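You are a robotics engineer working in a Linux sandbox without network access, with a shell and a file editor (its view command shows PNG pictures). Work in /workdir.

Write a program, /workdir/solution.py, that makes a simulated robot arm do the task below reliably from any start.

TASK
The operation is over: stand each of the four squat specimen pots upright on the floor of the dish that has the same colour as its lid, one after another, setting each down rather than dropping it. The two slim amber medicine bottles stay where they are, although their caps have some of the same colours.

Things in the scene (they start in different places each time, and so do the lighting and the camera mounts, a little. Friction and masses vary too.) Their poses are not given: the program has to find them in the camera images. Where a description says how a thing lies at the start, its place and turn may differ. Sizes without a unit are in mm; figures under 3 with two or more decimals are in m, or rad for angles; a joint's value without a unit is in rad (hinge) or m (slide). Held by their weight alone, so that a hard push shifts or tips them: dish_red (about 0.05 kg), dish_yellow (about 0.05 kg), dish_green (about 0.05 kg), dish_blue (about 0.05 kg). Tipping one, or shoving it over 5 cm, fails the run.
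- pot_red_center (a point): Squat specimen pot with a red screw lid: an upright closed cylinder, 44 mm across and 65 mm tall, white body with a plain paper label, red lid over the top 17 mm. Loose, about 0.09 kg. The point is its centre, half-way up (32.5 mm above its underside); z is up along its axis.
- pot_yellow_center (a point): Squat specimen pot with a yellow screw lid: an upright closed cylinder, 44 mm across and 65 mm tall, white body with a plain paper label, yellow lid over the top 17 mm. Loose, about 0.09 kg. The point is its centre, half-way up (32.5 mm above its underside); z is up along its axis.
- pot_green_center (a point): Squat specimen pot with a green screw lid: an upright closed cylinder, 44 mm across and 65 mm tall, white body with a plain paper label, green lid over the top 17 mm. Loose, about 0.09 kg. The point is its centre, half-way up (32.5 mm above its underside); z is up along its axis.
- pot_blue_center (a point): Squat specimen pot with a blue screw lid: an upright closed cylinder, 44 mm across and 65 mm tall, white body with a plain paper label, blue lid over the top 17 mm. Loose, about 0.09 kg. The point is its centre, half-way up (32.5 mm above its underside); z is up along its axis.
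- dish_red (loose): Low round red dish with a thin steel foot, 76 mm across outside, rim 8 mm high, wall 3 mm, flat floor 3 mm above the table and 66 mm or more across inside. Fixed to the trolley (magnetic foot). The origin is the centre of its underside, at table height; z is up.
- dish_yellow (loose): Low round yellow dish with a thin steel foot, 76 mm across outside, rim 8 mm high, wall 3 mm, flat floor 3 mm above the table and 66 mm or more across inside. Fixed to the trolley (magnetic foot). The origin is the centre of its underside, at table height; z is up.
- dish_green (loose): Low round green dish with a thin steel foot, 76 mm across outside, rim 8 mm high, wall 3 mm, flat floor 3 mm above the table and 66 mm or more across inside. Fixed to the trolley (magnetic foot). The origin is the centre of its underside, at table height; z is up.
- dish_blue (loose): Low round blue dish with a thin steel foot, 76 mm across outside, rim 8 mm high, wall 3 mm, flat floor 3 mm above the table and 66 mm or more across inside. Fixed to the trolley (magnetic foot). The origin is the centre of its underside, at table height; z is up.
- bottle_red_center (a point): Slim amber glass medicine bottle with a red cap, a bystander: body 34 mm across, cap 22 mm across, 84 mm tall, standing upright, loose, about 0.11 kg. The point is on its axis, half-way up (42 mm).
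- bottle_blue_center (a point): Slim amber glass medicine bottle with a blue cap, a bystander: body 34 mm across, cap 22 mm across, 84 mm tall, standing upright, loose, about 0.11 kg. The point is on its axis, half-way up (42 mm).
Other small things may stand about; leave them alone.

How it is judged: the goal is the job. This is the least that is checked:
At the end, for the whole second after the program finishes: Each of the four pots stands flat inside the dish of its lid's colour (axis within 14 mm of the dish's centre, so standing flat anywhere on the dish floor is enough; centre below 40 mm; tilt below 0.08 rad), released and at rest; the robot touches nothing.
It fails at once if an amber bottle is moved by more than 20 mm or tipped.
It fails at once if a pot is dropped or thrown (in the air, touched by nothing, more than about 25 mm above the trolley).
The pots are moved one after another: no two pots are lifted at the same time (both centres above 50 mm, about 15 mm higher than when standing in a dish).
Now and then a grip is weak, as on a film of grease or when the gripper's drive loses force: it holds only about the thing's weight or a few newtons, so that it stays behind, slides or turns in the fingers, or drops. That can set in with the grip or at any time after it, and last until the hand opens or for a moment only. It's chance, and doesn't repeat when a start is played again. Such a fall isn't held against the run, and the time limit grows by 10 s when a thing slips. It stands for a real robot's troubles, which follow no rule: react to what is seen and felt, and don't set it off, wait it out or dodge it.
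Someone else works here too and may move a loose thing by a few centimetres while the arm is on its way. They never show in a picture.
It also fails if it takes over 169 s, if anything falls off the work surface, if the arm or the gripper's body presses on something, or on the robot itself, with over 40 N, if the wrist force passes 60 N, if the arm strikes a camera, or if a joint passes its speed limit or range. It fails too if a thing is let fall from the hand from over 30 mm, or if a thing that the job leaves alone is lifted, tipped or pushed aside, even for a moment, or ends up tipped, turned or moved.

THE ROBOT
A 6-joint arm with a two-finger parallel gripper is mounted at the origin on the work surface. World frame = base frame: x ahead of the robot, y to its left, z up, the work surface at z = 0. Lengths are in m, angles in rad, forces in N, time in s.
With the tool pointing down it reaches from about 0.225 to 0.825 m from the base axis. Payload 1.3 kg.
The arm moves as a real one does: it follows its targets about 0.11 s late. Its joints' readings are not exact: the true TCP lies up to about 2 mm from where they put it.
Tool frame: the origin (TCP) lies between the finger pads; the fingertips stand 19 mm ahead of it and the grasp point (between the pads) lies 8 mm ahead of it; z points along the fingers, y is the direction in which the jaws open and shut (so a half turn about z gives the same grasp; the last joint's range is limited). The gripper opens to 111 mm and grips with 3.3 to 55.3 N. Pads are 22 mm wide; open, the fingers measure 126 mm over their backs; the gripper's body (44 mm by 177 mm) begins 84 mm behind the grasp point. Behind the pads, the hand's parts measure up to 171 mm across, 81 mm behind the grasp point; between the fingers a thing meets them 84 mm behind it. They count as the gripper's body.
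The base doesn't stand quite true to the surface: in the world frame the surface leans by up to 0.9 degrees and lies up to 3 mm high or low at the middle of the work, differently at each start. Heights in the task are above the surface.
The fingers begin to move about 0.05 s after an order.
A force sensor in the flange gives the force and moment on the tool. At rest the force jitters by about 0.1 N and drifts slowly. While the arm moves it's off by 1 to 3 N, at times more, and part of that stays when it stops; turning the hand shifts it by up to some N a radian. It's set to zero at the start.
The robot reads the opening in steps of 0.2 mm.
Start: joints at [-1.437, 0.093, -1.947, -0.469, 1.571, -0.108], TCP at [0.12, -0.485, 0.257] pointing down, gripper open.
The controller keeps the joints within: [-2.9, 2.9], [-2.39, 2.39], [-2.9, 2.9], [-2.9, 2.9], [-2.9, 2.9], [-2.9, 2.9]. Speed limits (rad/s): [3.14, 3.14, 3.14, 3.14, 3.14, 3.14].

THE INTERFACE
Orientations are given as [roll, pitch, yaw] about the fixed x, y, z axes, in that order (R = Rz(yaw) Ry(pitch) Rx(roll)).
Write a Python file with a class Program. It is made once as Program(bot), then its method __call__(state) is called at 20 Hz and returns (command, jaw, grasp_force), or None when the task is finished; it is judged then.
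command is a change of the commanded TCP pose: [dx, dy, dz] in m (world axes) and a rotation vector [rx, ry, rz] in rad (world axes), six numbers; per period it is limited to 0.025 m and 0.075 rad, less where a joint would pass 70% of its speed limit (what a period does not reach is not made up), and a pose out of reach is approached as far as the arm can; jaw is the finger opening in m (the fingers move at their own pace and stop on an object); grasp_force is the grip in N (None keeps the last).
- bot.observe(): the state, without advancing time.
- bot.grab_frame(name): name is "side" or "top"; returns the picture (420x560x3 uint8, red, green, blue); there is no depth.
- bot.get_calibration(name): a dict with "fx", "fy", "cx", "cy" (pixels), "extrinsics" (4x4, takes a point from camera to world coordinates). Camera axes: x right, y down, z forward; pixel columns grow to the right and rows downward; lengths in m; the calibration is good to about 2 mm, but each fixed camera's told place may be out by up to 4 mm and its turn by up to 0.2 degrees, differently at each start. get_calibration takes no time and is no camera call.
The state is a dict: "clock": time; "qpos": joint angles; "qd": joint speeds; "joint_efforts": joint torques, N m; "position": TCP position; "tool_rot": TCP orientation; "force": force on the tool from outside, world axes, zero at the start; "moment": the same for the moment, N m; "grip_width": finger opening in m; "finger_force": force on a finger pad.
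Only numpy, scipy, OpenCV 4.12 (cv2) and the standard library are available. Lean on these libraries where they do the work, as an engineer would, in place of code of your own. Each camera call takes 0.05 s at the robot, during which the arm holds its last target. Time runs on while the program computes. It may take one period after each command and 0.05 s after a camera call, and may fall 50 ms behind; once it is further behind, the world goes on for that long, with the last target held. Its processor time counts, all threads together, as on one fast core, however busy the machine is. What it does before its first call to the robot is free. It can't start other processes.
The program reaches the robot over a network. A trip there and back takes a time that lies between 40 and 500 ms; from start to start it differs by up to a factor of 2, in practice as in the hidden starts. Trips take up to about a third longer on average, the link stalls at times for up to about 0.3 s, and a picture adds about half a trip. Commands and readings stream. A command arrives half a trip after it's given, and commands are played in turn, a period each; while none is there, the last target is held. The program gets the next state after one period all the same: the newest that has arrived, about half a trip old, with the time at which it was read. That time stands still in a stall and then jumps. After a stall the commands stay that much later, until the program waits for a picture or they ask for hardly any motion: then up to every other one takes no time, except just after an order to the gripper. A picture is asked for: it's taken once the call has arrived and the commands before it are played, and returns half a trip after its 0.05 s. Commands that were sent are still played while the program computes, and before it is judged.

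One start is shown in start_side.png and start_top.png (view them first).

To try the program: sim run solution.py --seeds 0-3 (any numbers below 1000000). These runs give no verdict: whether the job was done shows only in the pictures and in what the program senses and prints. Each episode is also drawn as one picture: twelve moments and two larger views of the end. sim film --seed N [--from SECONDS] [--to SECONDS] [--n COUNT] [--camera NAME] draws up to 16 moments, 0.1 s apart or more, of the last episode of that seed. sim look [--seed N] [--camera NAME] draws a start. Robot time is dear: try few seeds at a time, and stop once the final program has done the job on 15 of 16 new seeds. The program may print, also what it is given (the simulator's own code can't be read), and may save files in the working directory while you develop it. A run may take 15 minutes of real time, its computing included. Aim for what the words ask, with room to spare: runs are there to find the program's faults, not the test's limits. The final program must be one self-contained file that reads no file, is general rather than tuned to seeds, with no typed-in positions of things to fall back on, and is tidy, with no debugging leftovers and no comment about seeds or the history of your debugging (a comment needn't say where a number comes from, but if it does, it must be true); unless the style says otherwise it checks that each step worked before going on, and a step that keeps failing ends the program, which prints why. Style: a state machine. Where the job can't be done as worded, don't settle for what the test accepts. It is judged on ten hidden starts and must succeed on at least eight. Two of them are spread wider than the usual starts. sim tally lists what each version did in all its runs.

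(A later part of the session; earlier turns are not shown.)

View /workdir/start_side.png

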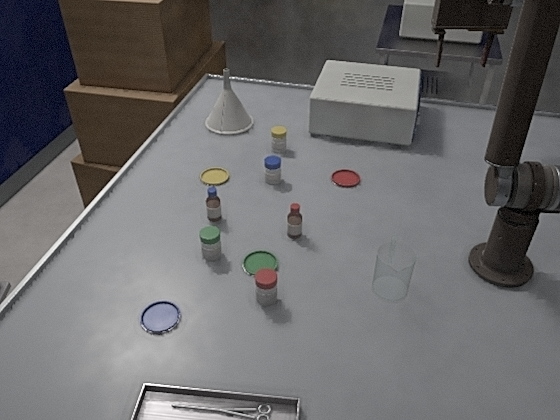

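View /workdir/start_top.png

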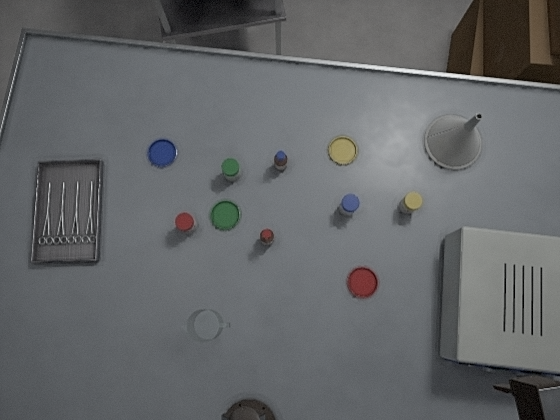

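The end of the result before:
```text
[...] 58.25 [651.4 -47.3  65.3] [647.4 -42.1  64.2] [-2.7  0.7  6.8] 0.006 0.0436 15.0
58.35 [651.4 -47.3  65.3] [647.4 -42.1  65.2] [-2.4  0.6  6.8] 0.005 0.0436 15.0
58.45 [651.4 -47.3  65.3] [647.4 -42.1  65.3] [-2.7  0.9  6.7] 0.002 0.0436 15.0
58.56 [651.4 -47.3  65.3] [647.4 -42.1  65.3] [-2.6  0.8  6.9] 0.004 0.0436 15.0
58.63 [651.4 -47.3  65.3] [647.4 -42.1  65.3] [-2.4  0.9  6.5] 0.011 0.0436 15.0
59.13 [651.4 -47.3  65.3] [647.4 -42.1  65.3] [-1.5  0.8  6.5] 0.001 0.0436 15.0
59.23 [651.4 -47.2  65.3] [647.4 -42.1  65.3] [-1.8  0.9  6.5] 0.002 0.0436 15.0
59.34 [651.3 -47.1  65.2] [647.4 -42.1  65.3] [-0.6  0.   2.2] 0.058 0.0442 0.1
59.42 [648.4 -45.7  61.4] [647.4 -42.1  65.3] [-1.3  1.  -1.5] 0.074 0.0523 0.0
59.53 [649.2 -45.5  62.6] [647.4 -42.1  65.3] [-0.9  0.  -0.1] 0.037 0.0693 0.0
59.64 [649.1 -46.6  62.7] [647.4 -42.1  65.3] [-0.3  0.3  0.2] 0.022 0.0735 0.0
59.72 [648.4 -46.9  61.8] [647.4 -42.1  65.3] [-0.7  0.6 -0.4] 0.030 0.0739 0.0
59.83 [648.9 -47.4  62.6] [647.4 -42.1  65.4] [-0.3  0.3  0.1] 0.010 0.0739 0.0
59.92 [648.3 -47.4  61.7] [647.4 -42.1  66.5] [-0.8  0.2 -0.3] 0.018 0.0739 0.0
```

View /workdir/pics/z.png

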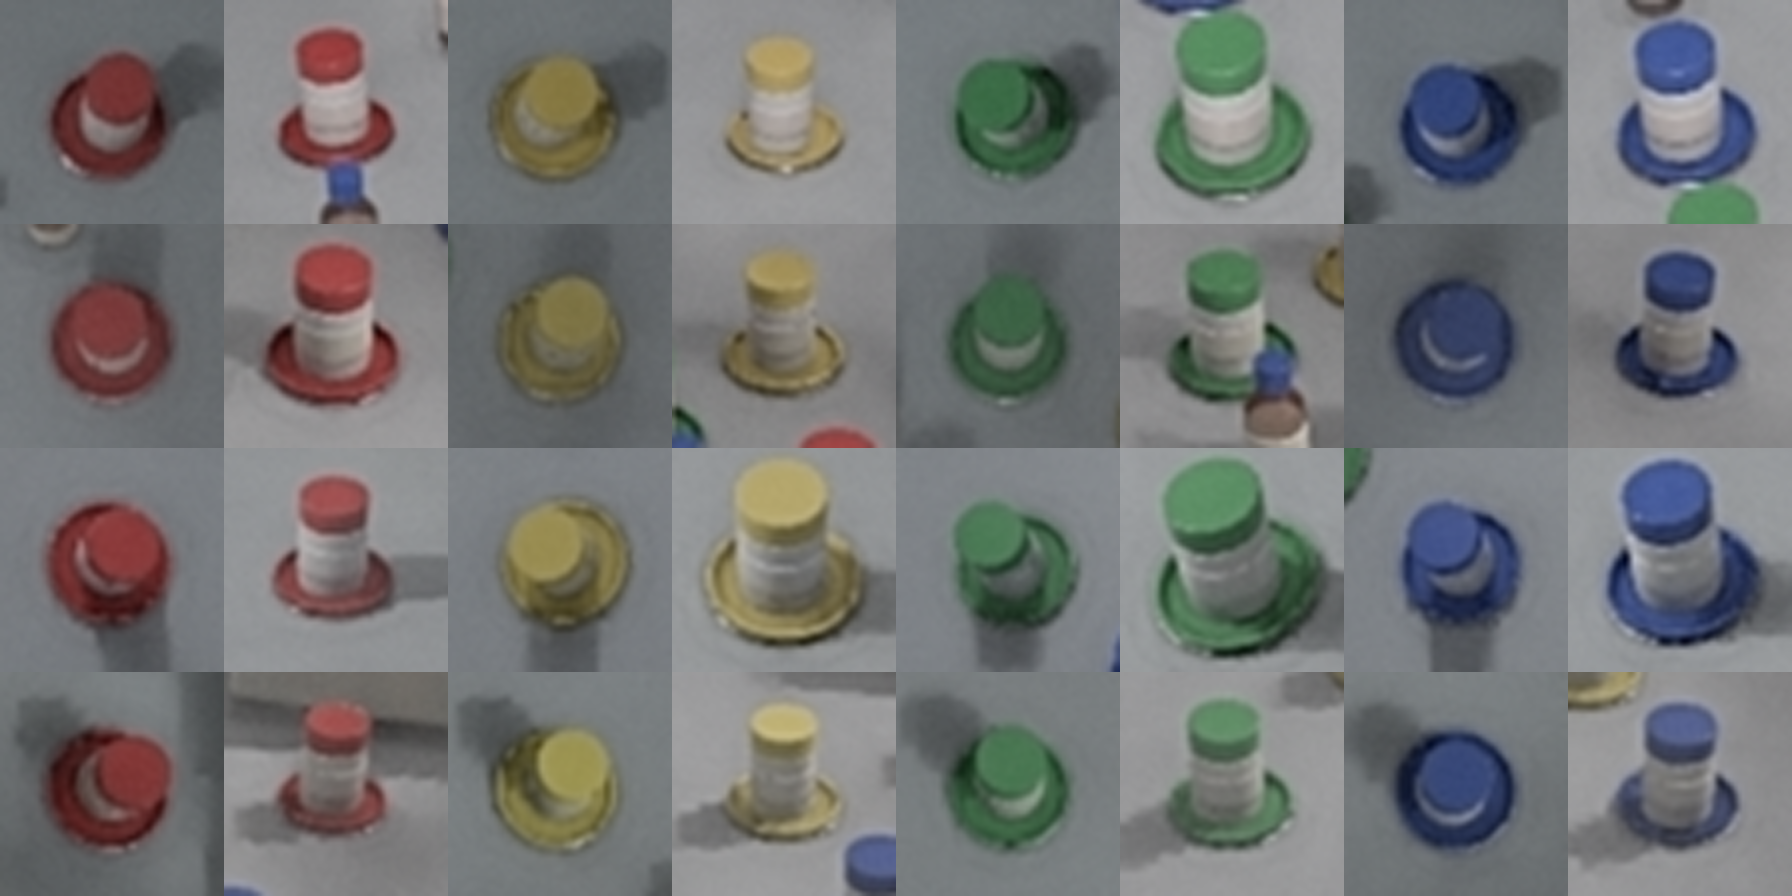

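```bash
cd /workdir; python3 - <<'E'
import pickle,numpy as np
np.set_printoptions(precision=1,suppress=True,linewidth=200)
d=pickle.load(open('/workdir/data/run_290158.pk','rb'))
for st,p,r in d['log'][::3]:
    if 43<st['clock']<55.5 or 59<st['clock']<68: print('%.2f'%st['clock'],st['position']*1e3,p*1e3,(st['position']-p)*1e3,st['force'],'%.3f'%(abs(st['qd']).max()),st['qpos'].round(2).tolist())
E
```

```text
43.01 [677.9 210.  190.9] [675.4 227.6 124.5] [  2.6 -17.6  66.4] [-1.   0.3  1.5] 0.381 [0.23, 0.63, -1.38, -0.46, 1.57, 1.23]
43.16 [677.3 230.9 161.7] [675.4 227.7 122.3] [ 1.9  3.3 39.4] [-0.7  0.7  0.1] 0.415 [0.25, 0.67, -1.4, -0.52, 1.58, 1.24]
43.33 [678.9 226.2 137.2] [675.4 227.7 122.3] [ 3.5 -1.5 15. ] [-1.3 -0.1 -0. ] 0.186 [0.25, 0.71, -1.42, -0.57, 1.57, 1.23]
43.47 [678.5 223.2 128. ] [675.4 227.7 122.3] [ 3.1 -4.5  5.8] [-0.9  0.2 -0.4] 0.043 [0.24, 0.72, -1.43, -0.58, 1.56, 1.22]
44.35 [673.2 234.2 122.3] [675.4 227.7 122.3] [-2.2  6.5  0. ] [-1.8  0.4 -0.4] 0.009 [0.26, 0.72, -1.43, -0.59, 1.58, 1.22]
44.51 [673.2 234.2 122.3] [675.4 227.7 122.3] [-2.2  6.5  0. ] [-1.6  0.5 -0.4] 0.003 [0.26, 0.72, -1.43, -0.59, 1.58, 1.22]
44.66 [673.2 234.2 122.2] [673.3 233.9 121.5] [-0.1  0.2  0.7] [-1.4  0.4 -0.2] 0.002 [0.26, 0.72, -1.43, -0.59, 1.58, 1.22]
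44.79 [673.2 234.2 122.2] [674.  231.7 115.7] [-0.9  2.5  6.6] [-1.6  0.1 -0.1] 0.001 [0.26, 0.72, -1.43, -0.59, 1.58, 1.22]
44.97 [673.6 234.3 122.3] [675.  228.6 107.8] [-1.5  5.7 14.5] [-1.6  0.2  0.2] 0.045 [0.26, 0.72, -1.43, -0.59, 1.58, 1.22]
45.12 [673.6 233.2 117.3] [675.4 227.7  99.5] [-1.8  5.6 17.8] [-1.3  0.2  0.2] 0.137 [0.26, 0.73, -1.44, -0.6, 1.58, 1.22]
45.27 [675.7 226.3 109.4] [675.4 227.7  91. ] [ 0.3 -1.3 18.4] [-1.  -0.5 -0. ] 0.116 [0.25, 0.74, -1.45, -0.61, 1.57, 1.22]
45.40 [677.2 222.  102.4] [675.4 227.7  82.7] [ 1.8 -5.6 19.7] [-1.5  0.1 -0.2] 0.121 [0.24, 0.75, -1.45, -0.63, 1.57, 1.21]
45.57 [677.8 220.1  93. ] [675.4 227.7  78.4] [ 2.5 -7.6 14.6] [-1.4  0.5  0.1] 0.122 [0.24, 0.76, -1.46, -0.65, 1.57, 1.21]
45.71 [677.7 220.5  85. ] [675.4 227.7  78.3] [ 2.3 -7.1  6.8] [-1.4  1.3  0.4] 0.110 [0.24, 0.78, -1.46, -0.67, 1.57, 1.21]
45.86 [677.3 221.1  78.9] [675.4 227.7  78.3] [ 1.9 -6.6  0.7] [-1.6  0.4 -0.4] 0.044 [0.24, 0.79, -1.47, -0.68, 1.57, 1.21]
46.45 [677.6 221.1  78.4] [675.4 227.7  77.3] [ 2.2 -6.6  1.1] [-1.6  0.4  0.1] 0.004 [0.24, 0.79, -1.47, -0.68, 1.57, 1.21]
46.59 [677.7 221.   78.4] [675.4 227.7  71.1] [ 2.3 -6.6  7.3] [-1.5  0.6 -0.2] 0.004 [0.24, 0.79, -1.47, -0.68, 1.57, 1.21]
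46.74 [678.  221.1  78. ] [675.4 227.7  64. ] [ 2.6 -6.6 14. ] [-1.7  0.2  0.1] 0.029 [0.24, 0.79, -1.47, -0.68, 1.57, 1.21]
46.88 [677.6 221.   72.7] [675.4 227.7  59.5] [ 2.2 -6.7 13.2] [-1.4  0.1 -0.4] 0.088 [0.24, 0.8, -1.47, -0.69, 1.57, 1.21]
47.05 [677.5 221.   65.7] [675.4 227.7  59.3] [ 2.1 -6.7  6.5] [-1.5  0.3  0.2] 0.094 [0.24, 0.81, -1.47, -0.71, 1.57, 1.21]
47.19 [677.2 221.   60.2] [675.4 227.7  59.3] [ 1.8 -6.7  0.9] [-1.8  0.1 -0.7] 0.043 [0.24, 0.82, -1.48, -0.72, 1.57, 1.21]
47.35 [677.6 221.   59.3] [675.4 227.7  59.3] [ 2.2 -6.6  0. ] [-1.3  0.5 -0. ] 0.006 [0.24, 0.82, -1.48, -0.72, 1.57, 1.21]
47.51 [677.6 221.   59.3] [675.4 227.7  59.3] [ 2.2 -6.6  0. ] [-1.5  0.6  0.1] 0.004 [0.24, 0.82, -1.48, -0.72, 1.57, 1.21]
47.65 [677.6 220.9  59.2] [675.4 227.7  59.3] [ 2.2 -6.7 -0. ] [-1.4  0.3  0.2] 0.003 [0.24, 0.82, -1.48, -0.72, 1.57, 1.21]
47.80 [677.6 221.   59.2] [675.4 227.7  59.3] [ 2.2 -6.7 -0. ] [-1.2  0.2 -0. ] 0.002 [0.24, 0.82, -1.48, -0.72, 1.57, 1.21]
47.93 [677.6 221.2  59.3] [675.4 227.7  59.3] [ 2.2 -6.5  0.1] [-1.8  1.   1.4] 0.049 [0.24, 0.82, -1.48, -0.72, 1.57, 1.21]
47.93 [677.6 221.2  59.3] [675.4 227.7  59.3] [ 2.2 -6.5  0.1] [-1.8  1.   1.4] 0.049 [0.24, 0.82, -1.48, -0.72, 1.57, 1.21]
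48.24 [677.6 221.   59.4] [675.4 227.7  59.3] [ 2.2 -6.7  0.1] [-1.5  0.4  0.6] 0.004 [0.24, 0.82, -1.48, -0.72, 1.57, 1.22]
48.40 [677.6 221.   59.3] [675.4 227.7  59.3] [ 2.3 -6.7  0.1] [-1.4  0.4  0.5] 0.001 [0.24, 0.82, -1.48, -0.72, 1.57, 1.22]
48.55 [677.6 221.   59.3] [675.4 227.7  59.3] [ 2.2 -6.7  0.1] [-1.4  0.5  0.6] 0.001 [0.24, 0.82, -1.48, -0.72, 1.57, 1.22]
49.17 [677.6 221.   59.3] [675.4 227.7  60.1] [ 2.2 -6.7 -0.7] [-1.4  0.3  0.5] 0.001 [0.24, 0.82, -1.48, -0.72, 1.57, 1.22]
49.33 [677.6 221.   59.3] [675.4 227.7  66.3] [ 2.2 -6.7 -7. ] [-1.4  0.3  0.4] 0.002 [0.24, 0.82, -1.48, -0.72, 1.57, 1.22]
49.48 [677.6 221.   59.3] [675.4 227.7  74.8] [  2.2  -6.7 -15.5] [-1.4  0.4  0.3] 0.002 [0.24, 0.82, -1.48, -0.72, 1.57, 1.22]
49.62 [676.9 220.9  59.3] [675.4 227.7  83.3] [  1.5  -6.8 -24. ] [-0.4  0.7  1.5] 0.122 [0.24, 0.82, -1.48, -0.72, 1.57, 1.22]
49.77 [673.7 220.   63.1] [675.4 227.7  89.6] [ -1.7  -7.6 -26.5] [-2.2  0.4 -1.1] 0.120 [0.24, 0.81, -1.48, -0.7, 1.57, 1.22]
49.93 [675.5 220.5  76.7] [675.4 227.7  90.4] [  0.1  -7.2 -13.6] [-1.2 -0.2 -0.9] 0.120 [0.24, 0.79, -1.47, -0.68, 1.57, 1.22]
50.08 [677.  220.9  87.1] [675.4 227.7  90.4] [ 1.6 -6.8 -3.3] [-1.6  0.7 -0.5] 0.064 [0.24, 0.77, -1.46, -0.66, 1.57, 1.21]
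50.23 [677.2 221.   89.8] [675.4 227.6  90.4] [ 1.8 -6.7 -0.6] [-1.8  0.7 -1. ] 0.014 [0.24, 0.77, -1.46, -0.66, 1.57, 1.21]
51.17 [677.6 221.   90.8] [676.4 225.1  90.4] [ 1.2 -4.1  0.4] [-1.4  0.8 -1.1] 0.007 [0.24, 0.77, -1.46, -0.66, 1.57, 1.21]
51.31 [677.6 221.   90.8] [680.5 214.8  90.3] [-3.   6.2  0.5] [-1.4  0.4 -1.2] 0.001 [0.24, 0.77, -1.46, -0.66, 1.57, 1.21]
51.47 [677.6 221.   90.8] [688.5 197.2  90.2] [-10.9  23.8   0.6] [-1.7  1.2 -1. ] 0.026 [0.24, 0.77, -1.46, -0.66, 1.57, 1.21]
51.61 [680.9 214.5  92. ] [696.2 176.5  90.1] [-15.3  37.9   1.9] [-1.7  1.  -0.9] 0.131 [0.23, 0.77, -1.46, -0.66, 1.57, 1.21]
51.75 [688.1 198.5  94.6] [698.4 154.6  90.1] [-10.4  44.    4.6] [-0.8 -0.1 -0.3] 0.199 [0.21, 0.77, -1.45, -0.65, 1.57, 1.19]
51.90 [697.3 177.6  96.5] [698.5 132.4  90. ] [-1.2 45.2  6.5] [-0.7  1.4  0.2] 0.200 [0.18, 0.77, -1.44, -0.65, 1.57, 1.18]
52.07 [702.5 154.5  94.4] [698.5 110.3  89.9] [ 3.9 44.2  4.4] [-1.3  2.2 -0.3] 0.203 [0.14, 0.77, -1.44, -0.65, 1.57, 1.16]
52.08 [703.1 152.1  94.6] [698.5  88.2  89.9] [ 4.5 63.9  4.7] [-0.8  2.   0.6] 0.204 [0.14, 0.77, -1.44, -0.65, 1.57, 1.15]
52.38 [701.7 109.8  84.7] [698.5  66.1  89.8] [ 3.2 43.7 -5.1] [-1.4  0.1 -1.3] 0.387 [0.08, 0.77, -1.47, -0.66, 1.56, 1.13]
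52.52 [700.3 109.7  87.5] [698.5  44.   89.8] [ 1.9 65.8 -2.2] [-1.3  0.9 -1.3] 0.156 [0.08, 0.77, -1.47, -0.67, 1.56, 1.12]
52.66 [700.5  88.7  89. ] [697.1  23.1  89.7] [ 3.4 65.6 -0.7] [-2.5  0.3 -0.1] 0.306 [0.05, 0.76, -1.49, -0.67, 1.56, 1.1]
52.82 [701.3  57.2  89.7] [693.5   9.3  89.7] [ 7.9 47.8 -0. ] [-1.6 -0.1  0.5] 0.235 [0.01, 0.75, -1.5, -0.68, 1.56, 1.08]
52.96 [700.8  40.5  89.8] [691.7   4.7  89.7] [ 9.2 35.8  0.1] [-0.9  0.8 -0.4] 0.159 [-0.02, 0.75, -1.5, -0.68, 1.56, 1.06]
53.12 [699.4  22.2  89.8] [691.5   4.4  89.7] [ 7.9 17.8  0.1] [-0.7  0.8 -0.6] 0.166 [-0.04, 0.74, -1.51, -0.69, 1.57, 1.04]
53.27 [696.3   5.9  89.7] [691.5   4.4  89.7] [4.8 1.6 0. ] [-0.7  0.7 -0.2] 0.156 [-0.07, 0.74, -1.52, -0.69, 1.57, 1.03]
53.42 [694.1  -6.3  89.8] [691.5   4.3  89.7] [  2.6 -10.6   0.1] [-0.9  0.1 -0.4] 0.048 [-0.08, 0.73, -1.53, -0.7, 1.56, 1.02]
53.95 [693.7  -1.4  89.7] [690.6   2.   89.7] [ 3.  -3.4  0. ] [-0.7  0.6 -0.7] 0.006 [-0.08, 0.73, -1.54, -0.7, 1.56, 1.02]
54.09 [693.7  -1.9  89.7] [686.7  -7.5  89.7] [6.9 5.6 0.1] [-0.7  0.7 -0.3] 0.009 [-0.08, 0.73, -1.54, -0.7, 1.56, 1.02]
54.23 [693.   -3.   89.5] [677.1 -22.7  89.7] [15.8 19.7 -0.2] [-1.   0.7 -0.8] 0.040 [-0.08, 0.73, -1.54, -0.7, 1.56, 1.02]
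54.40 [689.5 -10.2  89.8] [663.5 -36.6  89.7] [26.  26.3  0. ] [-0.3  1.9 -0.7] 0.143 [-0.09, 0.73, -1.55, -0.71, 1.57, 1.02]
54.55 [681.6 -26.4  89.8] [653.1 -44.8  89.8] [28.5 18.4  0.1] [-0.8 -0.1 -0.9] 0.250 [-0.12, 0.71, -1.58, -0.72, 1.57, 1.01]
54.67 [671.3 -38.5  89.9] [649.4 -47.4  89.8] [21.9  9.   0.1] [-1.8  0.2 -0.3] 0.309 [-0.14, 0.69, -1.62, -0.74, 1.57, 1.01]
54.85 [657.3 -53.9  90.1] [649.1 -47.7  89.8] [ 8.3 -6.3  0.3] [-0.5  0.4 -1.1] 0.197 [-0.16, 0.67, -1.66, -0.76, 1.56, 1.0]
55.00 [651.9 -58.6  90. ] [649.1 -47.7  89.8] [  2.8 -10.9   0.3] [-1.  -0.1 -0.3] 0.056 [-0.17, 0.66, -1.68, -0.77, 1.56, 1.0]
55.15 [651.5 -52.6  89.9] [649.1 -47.7  89.8] [ 2.4 -5.   0.1] [-1.  -0.2 -0.5] 0.045 [-0.16, 0.66, -1.68, -0.78, 1.57, 1.0]
55.29 [651.4 -52.8  89.8] [649.1 -47.7  89.8] [ 2.3 -5.2  0. ] [-0.8  0.2 -0.5] 0.172 [-0.16, 0.66, -1.68, -0.78, 1.56, 1.0]
55.45 [651.2 -55.1  89.8] [649.1 -47.7  89.8] [ 2.1 -7.4  0. ] [-0.6  0.4 -0.7] 0.009 [-0.16, 0.66, -1.68, -0.78, 1.56, 1.0]
59.23 [651.4 -47.2  65.3] [647.4 -42.1  65.3] [ 4.  -5.1 -0. ] [-1.8  0.9  6.5] 0.002 [-0.15, 0.7, -1.7, -0.84, 1.56, 1.01]
59.38 [649.7 -46.3  62.8] [647.4 -42.1  65.3] [ 2.3 -4.2 -2.5] [-0.9  1.  -0.5] 0.119 [-0.15, 0.7, -1.71, -0.84, 1.56, 1.01]
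59.53 [649.2 -45.5  62.6] [647.4 -42.1  65.3] [ 1.8 -3.4 -2.7] [-0.9  0.  -0.1] 0.037 [-0.15, 0.7, -1.71, -0.84, 1.57, 1.01]
59.68 [649.  -46.8  62.6] [647.4 -42.1  65.3] [ 1.6 -4.8 -2.7] [-0.3  0.3  0.3] 0.021 [-0.15, 0.7, -1.71, -0.84, 1.57, 1.01]
59.83 [648.9 -47.4  62.6] [647.4 -42.1  65.4] [ 1.5 -5.3 -2.8] [-0.3  0.3  0.1] 0.010 [-0.16, 0.7, -1.71, -0.84, 1.57, 1.01]
59.98 [648.8 -47.6  62.6] [647.4 -42.1  68. ] [ 1.4 -5.5 -5.4] [0.1 0.6 0.4] 0.012 [-0.16, 0.7, -1.71, -0.84, 1.57, 1.01]
60.13 [648.8 -47.6  63.4] [647.4 -42.1  77.5] [  1.4  -5.5 -14.1] [-0.4  0.9  0.3] 0.019 [-0.16, 0.7, -1.71, -0.84, 1.57, 1.01]
60.25 [648.5 -47.7  64.7] [647.4 -42.1  91.2] [  1.1  -5.6 -26.4] [-0.6  0.5 -0.3] 0.052 [-0.16, 0.7, -1.71, -0.83, 1.57, 1.01]
60.44 [646.5 -47.8  72.5] [647.4 -42.1 105.2] [ -0.9  -5.8 -32.6] [-1.5  0.7 -0.9] 0.178 [-0.16, 0.68, -1.71, -0.81, 1.57, 1.01]
60.59 [648.  -48.3  87.2] [647.4 -42.1 116.6] [  0.6  -6.2 -29.4] [-0.9  0.8 -0.1] 0.214 [-0.16, 0.66, -1.7, -0.78, 1.57, 1.01]
60.72 [648.9 -48.6  99.8] [647.4 -42.1 121.3] [  1.5  -6.5 -21.4] [-0.5  0.  -0.7] 0.221 [-0.16, 0.64, -1.69, -0.75, 1.57, 1.01]
60.88 [649.5 -48.7 114.2] [647.4 -42.1 121.7] [ 2.1 -6.6 -7.4] [-0.6  0.6 -0.2] 0.159 [-0.16, 0.62, -1.68, -0.72, 1.57, 1.01]
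61.03 [649.6 -48.8 120.6] [647.4 -42.1 121.7] [ 2.2 -6.7 -1. ] [-0.5  0.2 -0.1] 0.057 [-0.16, 0.61, -1.67, -0.71, 1.57, 1.01]
61.58 [649.5 -48.7 121.4] [647.4 -42.1 121.8] [ 2.1 -6.7 -0.4] [-0.7  0.2 -0.4] 0.001 [-0.16, 0.6, -1.67, -0.7, 1.57, 1.01]
61.74 [649.5 -48.7 121.4] [647.4 -42.  126.8] [ 2.1 -6.7 -5.3] [-0.8  0.4 -0.4] 0.001 [-0.16, 0.6, -1.67, -0.7, 1.57, 1.01]
61.89 [649.5 -48.8 121.5] [647.3 -41.7 147.3] [  2.2  -7.1 -25.8] [-0.9  0.3 -0.2] 0.002 [-0.16, 0.6, -1.67, -0.7, 1.57, 1.01]
62.04 [649.1 -48.7 124.3] [646.  -32.6 181.2] [  3.2 -16.1 -56.9] [-0.8  0.4 -0.7] 0.136 [-0.16, 0.6, -1.67, -0.69, 1.57, 1.01]
62.19 [648.8 -48.7 139.2] [639.2   5.3 191.4] [  9.7 -54.  -52.2] [-0.5  0.1 -0.9] 0.395 [-0.16, 0.58, -1.65, -0.65, 1.57, 1.01]
62.35 [648.5 -48.3 172.8] [629.7  45.2 191.7] [ 18.8 -93.5 -18.9] [0.5 0.  0.4] 0.436 [-0.16, 0.53, -1.62, -0.58, 1.57, 1.03]
62.49 [646.  -24.7 193.8] [617.7  84.3 191.7] [  28.3 -109.     2.1] [-1.  -0.8 -0.3] 0.439 [-0.12, 0.49, -1.61, -0.54, 1.56, 1.07]
62.65 [638.1  23.1 197.4] [603.1 122.6 191.7] [ 35.  -99.5   5.7] [-0.2  0.4 -0.8] 0.453 [-0.04, 0.47, -1.63, -0.54, 1.56, 1.14]
62.80 [626.7  64.3 196.9] [585.9 159.8 191.7] [ 40.8 -95.4   5.2] [-0.8 -0.7  0.2] 0.443 [0.02, 0.45, -1.66, -0.55, 1.56, 1.21]
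62.94 [613.8 100.6 196.9] [566.2 195.7 191.7] [ 47.6 -95.1   5.2] [-1.5  0.1  0.1] 0.450 [0.08, 0.44, -1.69, -0.56, 1.56, 1.27]
63.09 [597.5 139.8 197. ] [544.1 230.1 191.7] [ 53.4 -90.3   5.3] [-0.2  0.4  0.2] 0.458 [0.14, 0.42, -1.72, -0.57, 1.57, 1.34]
63.23 [580.9 172.4 197.1] [519.5 263.  191.7] [ 61.4 -90.6   5.4] [-0.7  0.4 -0.7] 0.462 [0.2, 0.4, -1.74, -0.58, 1.57, 1.4]
63.39 [557.5 211.6 197.1] [492.7 293.9 191.7] [ 64.8 -82.4   5.5] [ 0.6  0.7 -0.1] 0.466 [0.27, 0.38, -1.77, -0.59, 1.57, 1.48]
63.55 [532.4 247.  197.2] [464.  322.8 188.6] [ 68.4 -75.8   8.6] [-1.4  0.5  0.6] 0.472 [0.34, 0.36, -1.8, -0.6, 1.57, 1.55]
63.69 [507.8 277.1 197.3] [448.1 337.5 160. ] [ 59.7 -60.4  37.3] [ 0.7 -0.2 -0.1] 0.479 [0.41, 0.34, -1.83, -0.61, 1.57, 1.62]
63.84 [480.1 307.3 196.2] [447.2 338.3 133.6] [ 32.9 -31.1  62.6] [-0.7 -0.1  0.4] 0.468 [0.48, 0.33, -1.86, -0.63, 1.57, 1.69]
63.98 [459.9 329.  183.4] [447.1 338.4 124.4] [12.8 -9.4 59.1] [-0.3  0.8  1.4] 0.628 [0.53, 0.34, -1.9, -0.69, 1.57, 1.74]
64.15 [454.2 332.2 150.5] [447.1 338.4 123.7] [ 7.  -6.2 26.8] [-0.3  0.8  0.4] 0.428 [0.54, 0.39, -1.95, -0.78, 1.57, 1.76]
64.29 [454.1 332.4 136.6] [447.1 338.4 123.7] [ 7. -6. 13.] [-0.4  0.9  0.6] 0.156 [0.54, 0.41, -1.96, -0.82, 1.57, 1.76]
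65.23 [449.2 331.9 123.7] [447.1 338.4 123.7] [ 2.1 -6.5  0. ] [-0.5  0.4  0.1] 0.002 [0.54, 0.43, -1.97, -0.83, 1.57, 1.76]
65.38 [449.2 331.9 123.7] [447.1 338.4 123.7] [ 2.1 -6.5  0. ] [-0.5  0.4  0.1] 0.007 [0.54, 0.43, -1.97, -0.83, 1.57, 1.76]
65.54 [449.2 331.9 123.7] [449.  332.7 121.6] [ 0.3 -0.8  2.1] [-0.6  0.3  0.1] 0.001 [0.54, 0.43, -1.97, -0.83, 1.57, 1.76]
65.68 [449.2 331.9 123.7] [448.1 335.4 114.5] [ 1.1 -3.5  9.2] [-0.8  0.4  0.1] 0.006 [0.54, 0.43, -1.97, -0.83, 1.57, 1.76]
65.83 [449.4 332.4 122.6] [447.1 338.4 106.6] [ 2.3 -6.  16. ] [-0.9 -0.   0.9] 0.067 [0.54, 0.43, -1.97, -0.84, 1.57, 1.76]
65.98 [448.4 334.5 116.3] [447.1 338.4  98.1] [ 1.3 -3.9 18.2] [-1.1  0.3 -0.3] 0.138 [0.55, 0.45, -1.98, -0.85, 1.57, 1.76]
66.13 [447.4 337.4 108.4] [447.1 338.4  89.6] [ 0.3 -0.9 18.8] [-0.5  0.6  0.1] 0.157 [0.55, 0.47, -1.98, -0.88, 1.57, 1.77]
66.28 [447.2 338.3 100.6] [447.1 338.4  81.9] [ 0.1 -0.1 18.7] [-0.8  0.4  0.4] 0.164 [0.55, 0.48, -1.99, -0.9, 1.57, 1.77]
66.43 [447.1 338.4  92.1] [447.1 338.4  79.7] [-0.   0.  12.4] [ 0.  -0.2 -0.2] 0.167 [0.55, 0.5, -1.99, -0.92, 1.57, 1.77]
66.58 [446.9 338.5  84.3] [447.1 338.4  79.7] [-0.2  0.1  4.6] [-0.4  0.  -0.1] 0.133 [0.55, 0.52, -2.0, -0.95, 1.57, 1.77]
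66.73 [446.8 338.6  79.9] [447.1 338.4  79.5] [-0.4  0.2  0.4] [-0.5  0.3 -0.2] 0.035 [0.55, 0.53, -2.0, -0.96, 1.57, 1.77]
67.37 [447.  338.7  79.9] [447.1 338.4  74.9] [-0.1  0.3  4.9] [-0.5  0.5  0.1] 0.001 [0.55, 0.53, -2.0, -0.96, 1.57, 1.77]
67.53 [447.2 338.9  79.7] [447.1 338.4  67.8] [ 0.1  0.5 11.9] [-0.3  0.9 -0. ] 0.044 [0.55, 0.53, -2.0, -0.96, 1.57, 1.77]
67.63 [446.8 338.7  76.6] [447.1 338.4  61.7] [-0.3  0.3 14.9] [-0.6  0.7 -0.5] 0.073 [0.55, 0.53, -2.01, -0.97, 1.57, 1.77]
67.83 [446.8 338.6  68.9] [447.1 338.4  60.7] [-0.3  0.2  8.2] [-0.4  0.6  0.6] 0.127 [0.55, 0.55, -2.01, -0.99, 1.57, 1.77]
67.97 [446.6 338.5  62.8] [447.1 338.4  60.7] [-0.5  0.2  2.1] [-0.6  0.5  0.7] 0.081 [0.55, 0.56, -2.01, -1.01, 1.57, 1.77]
```

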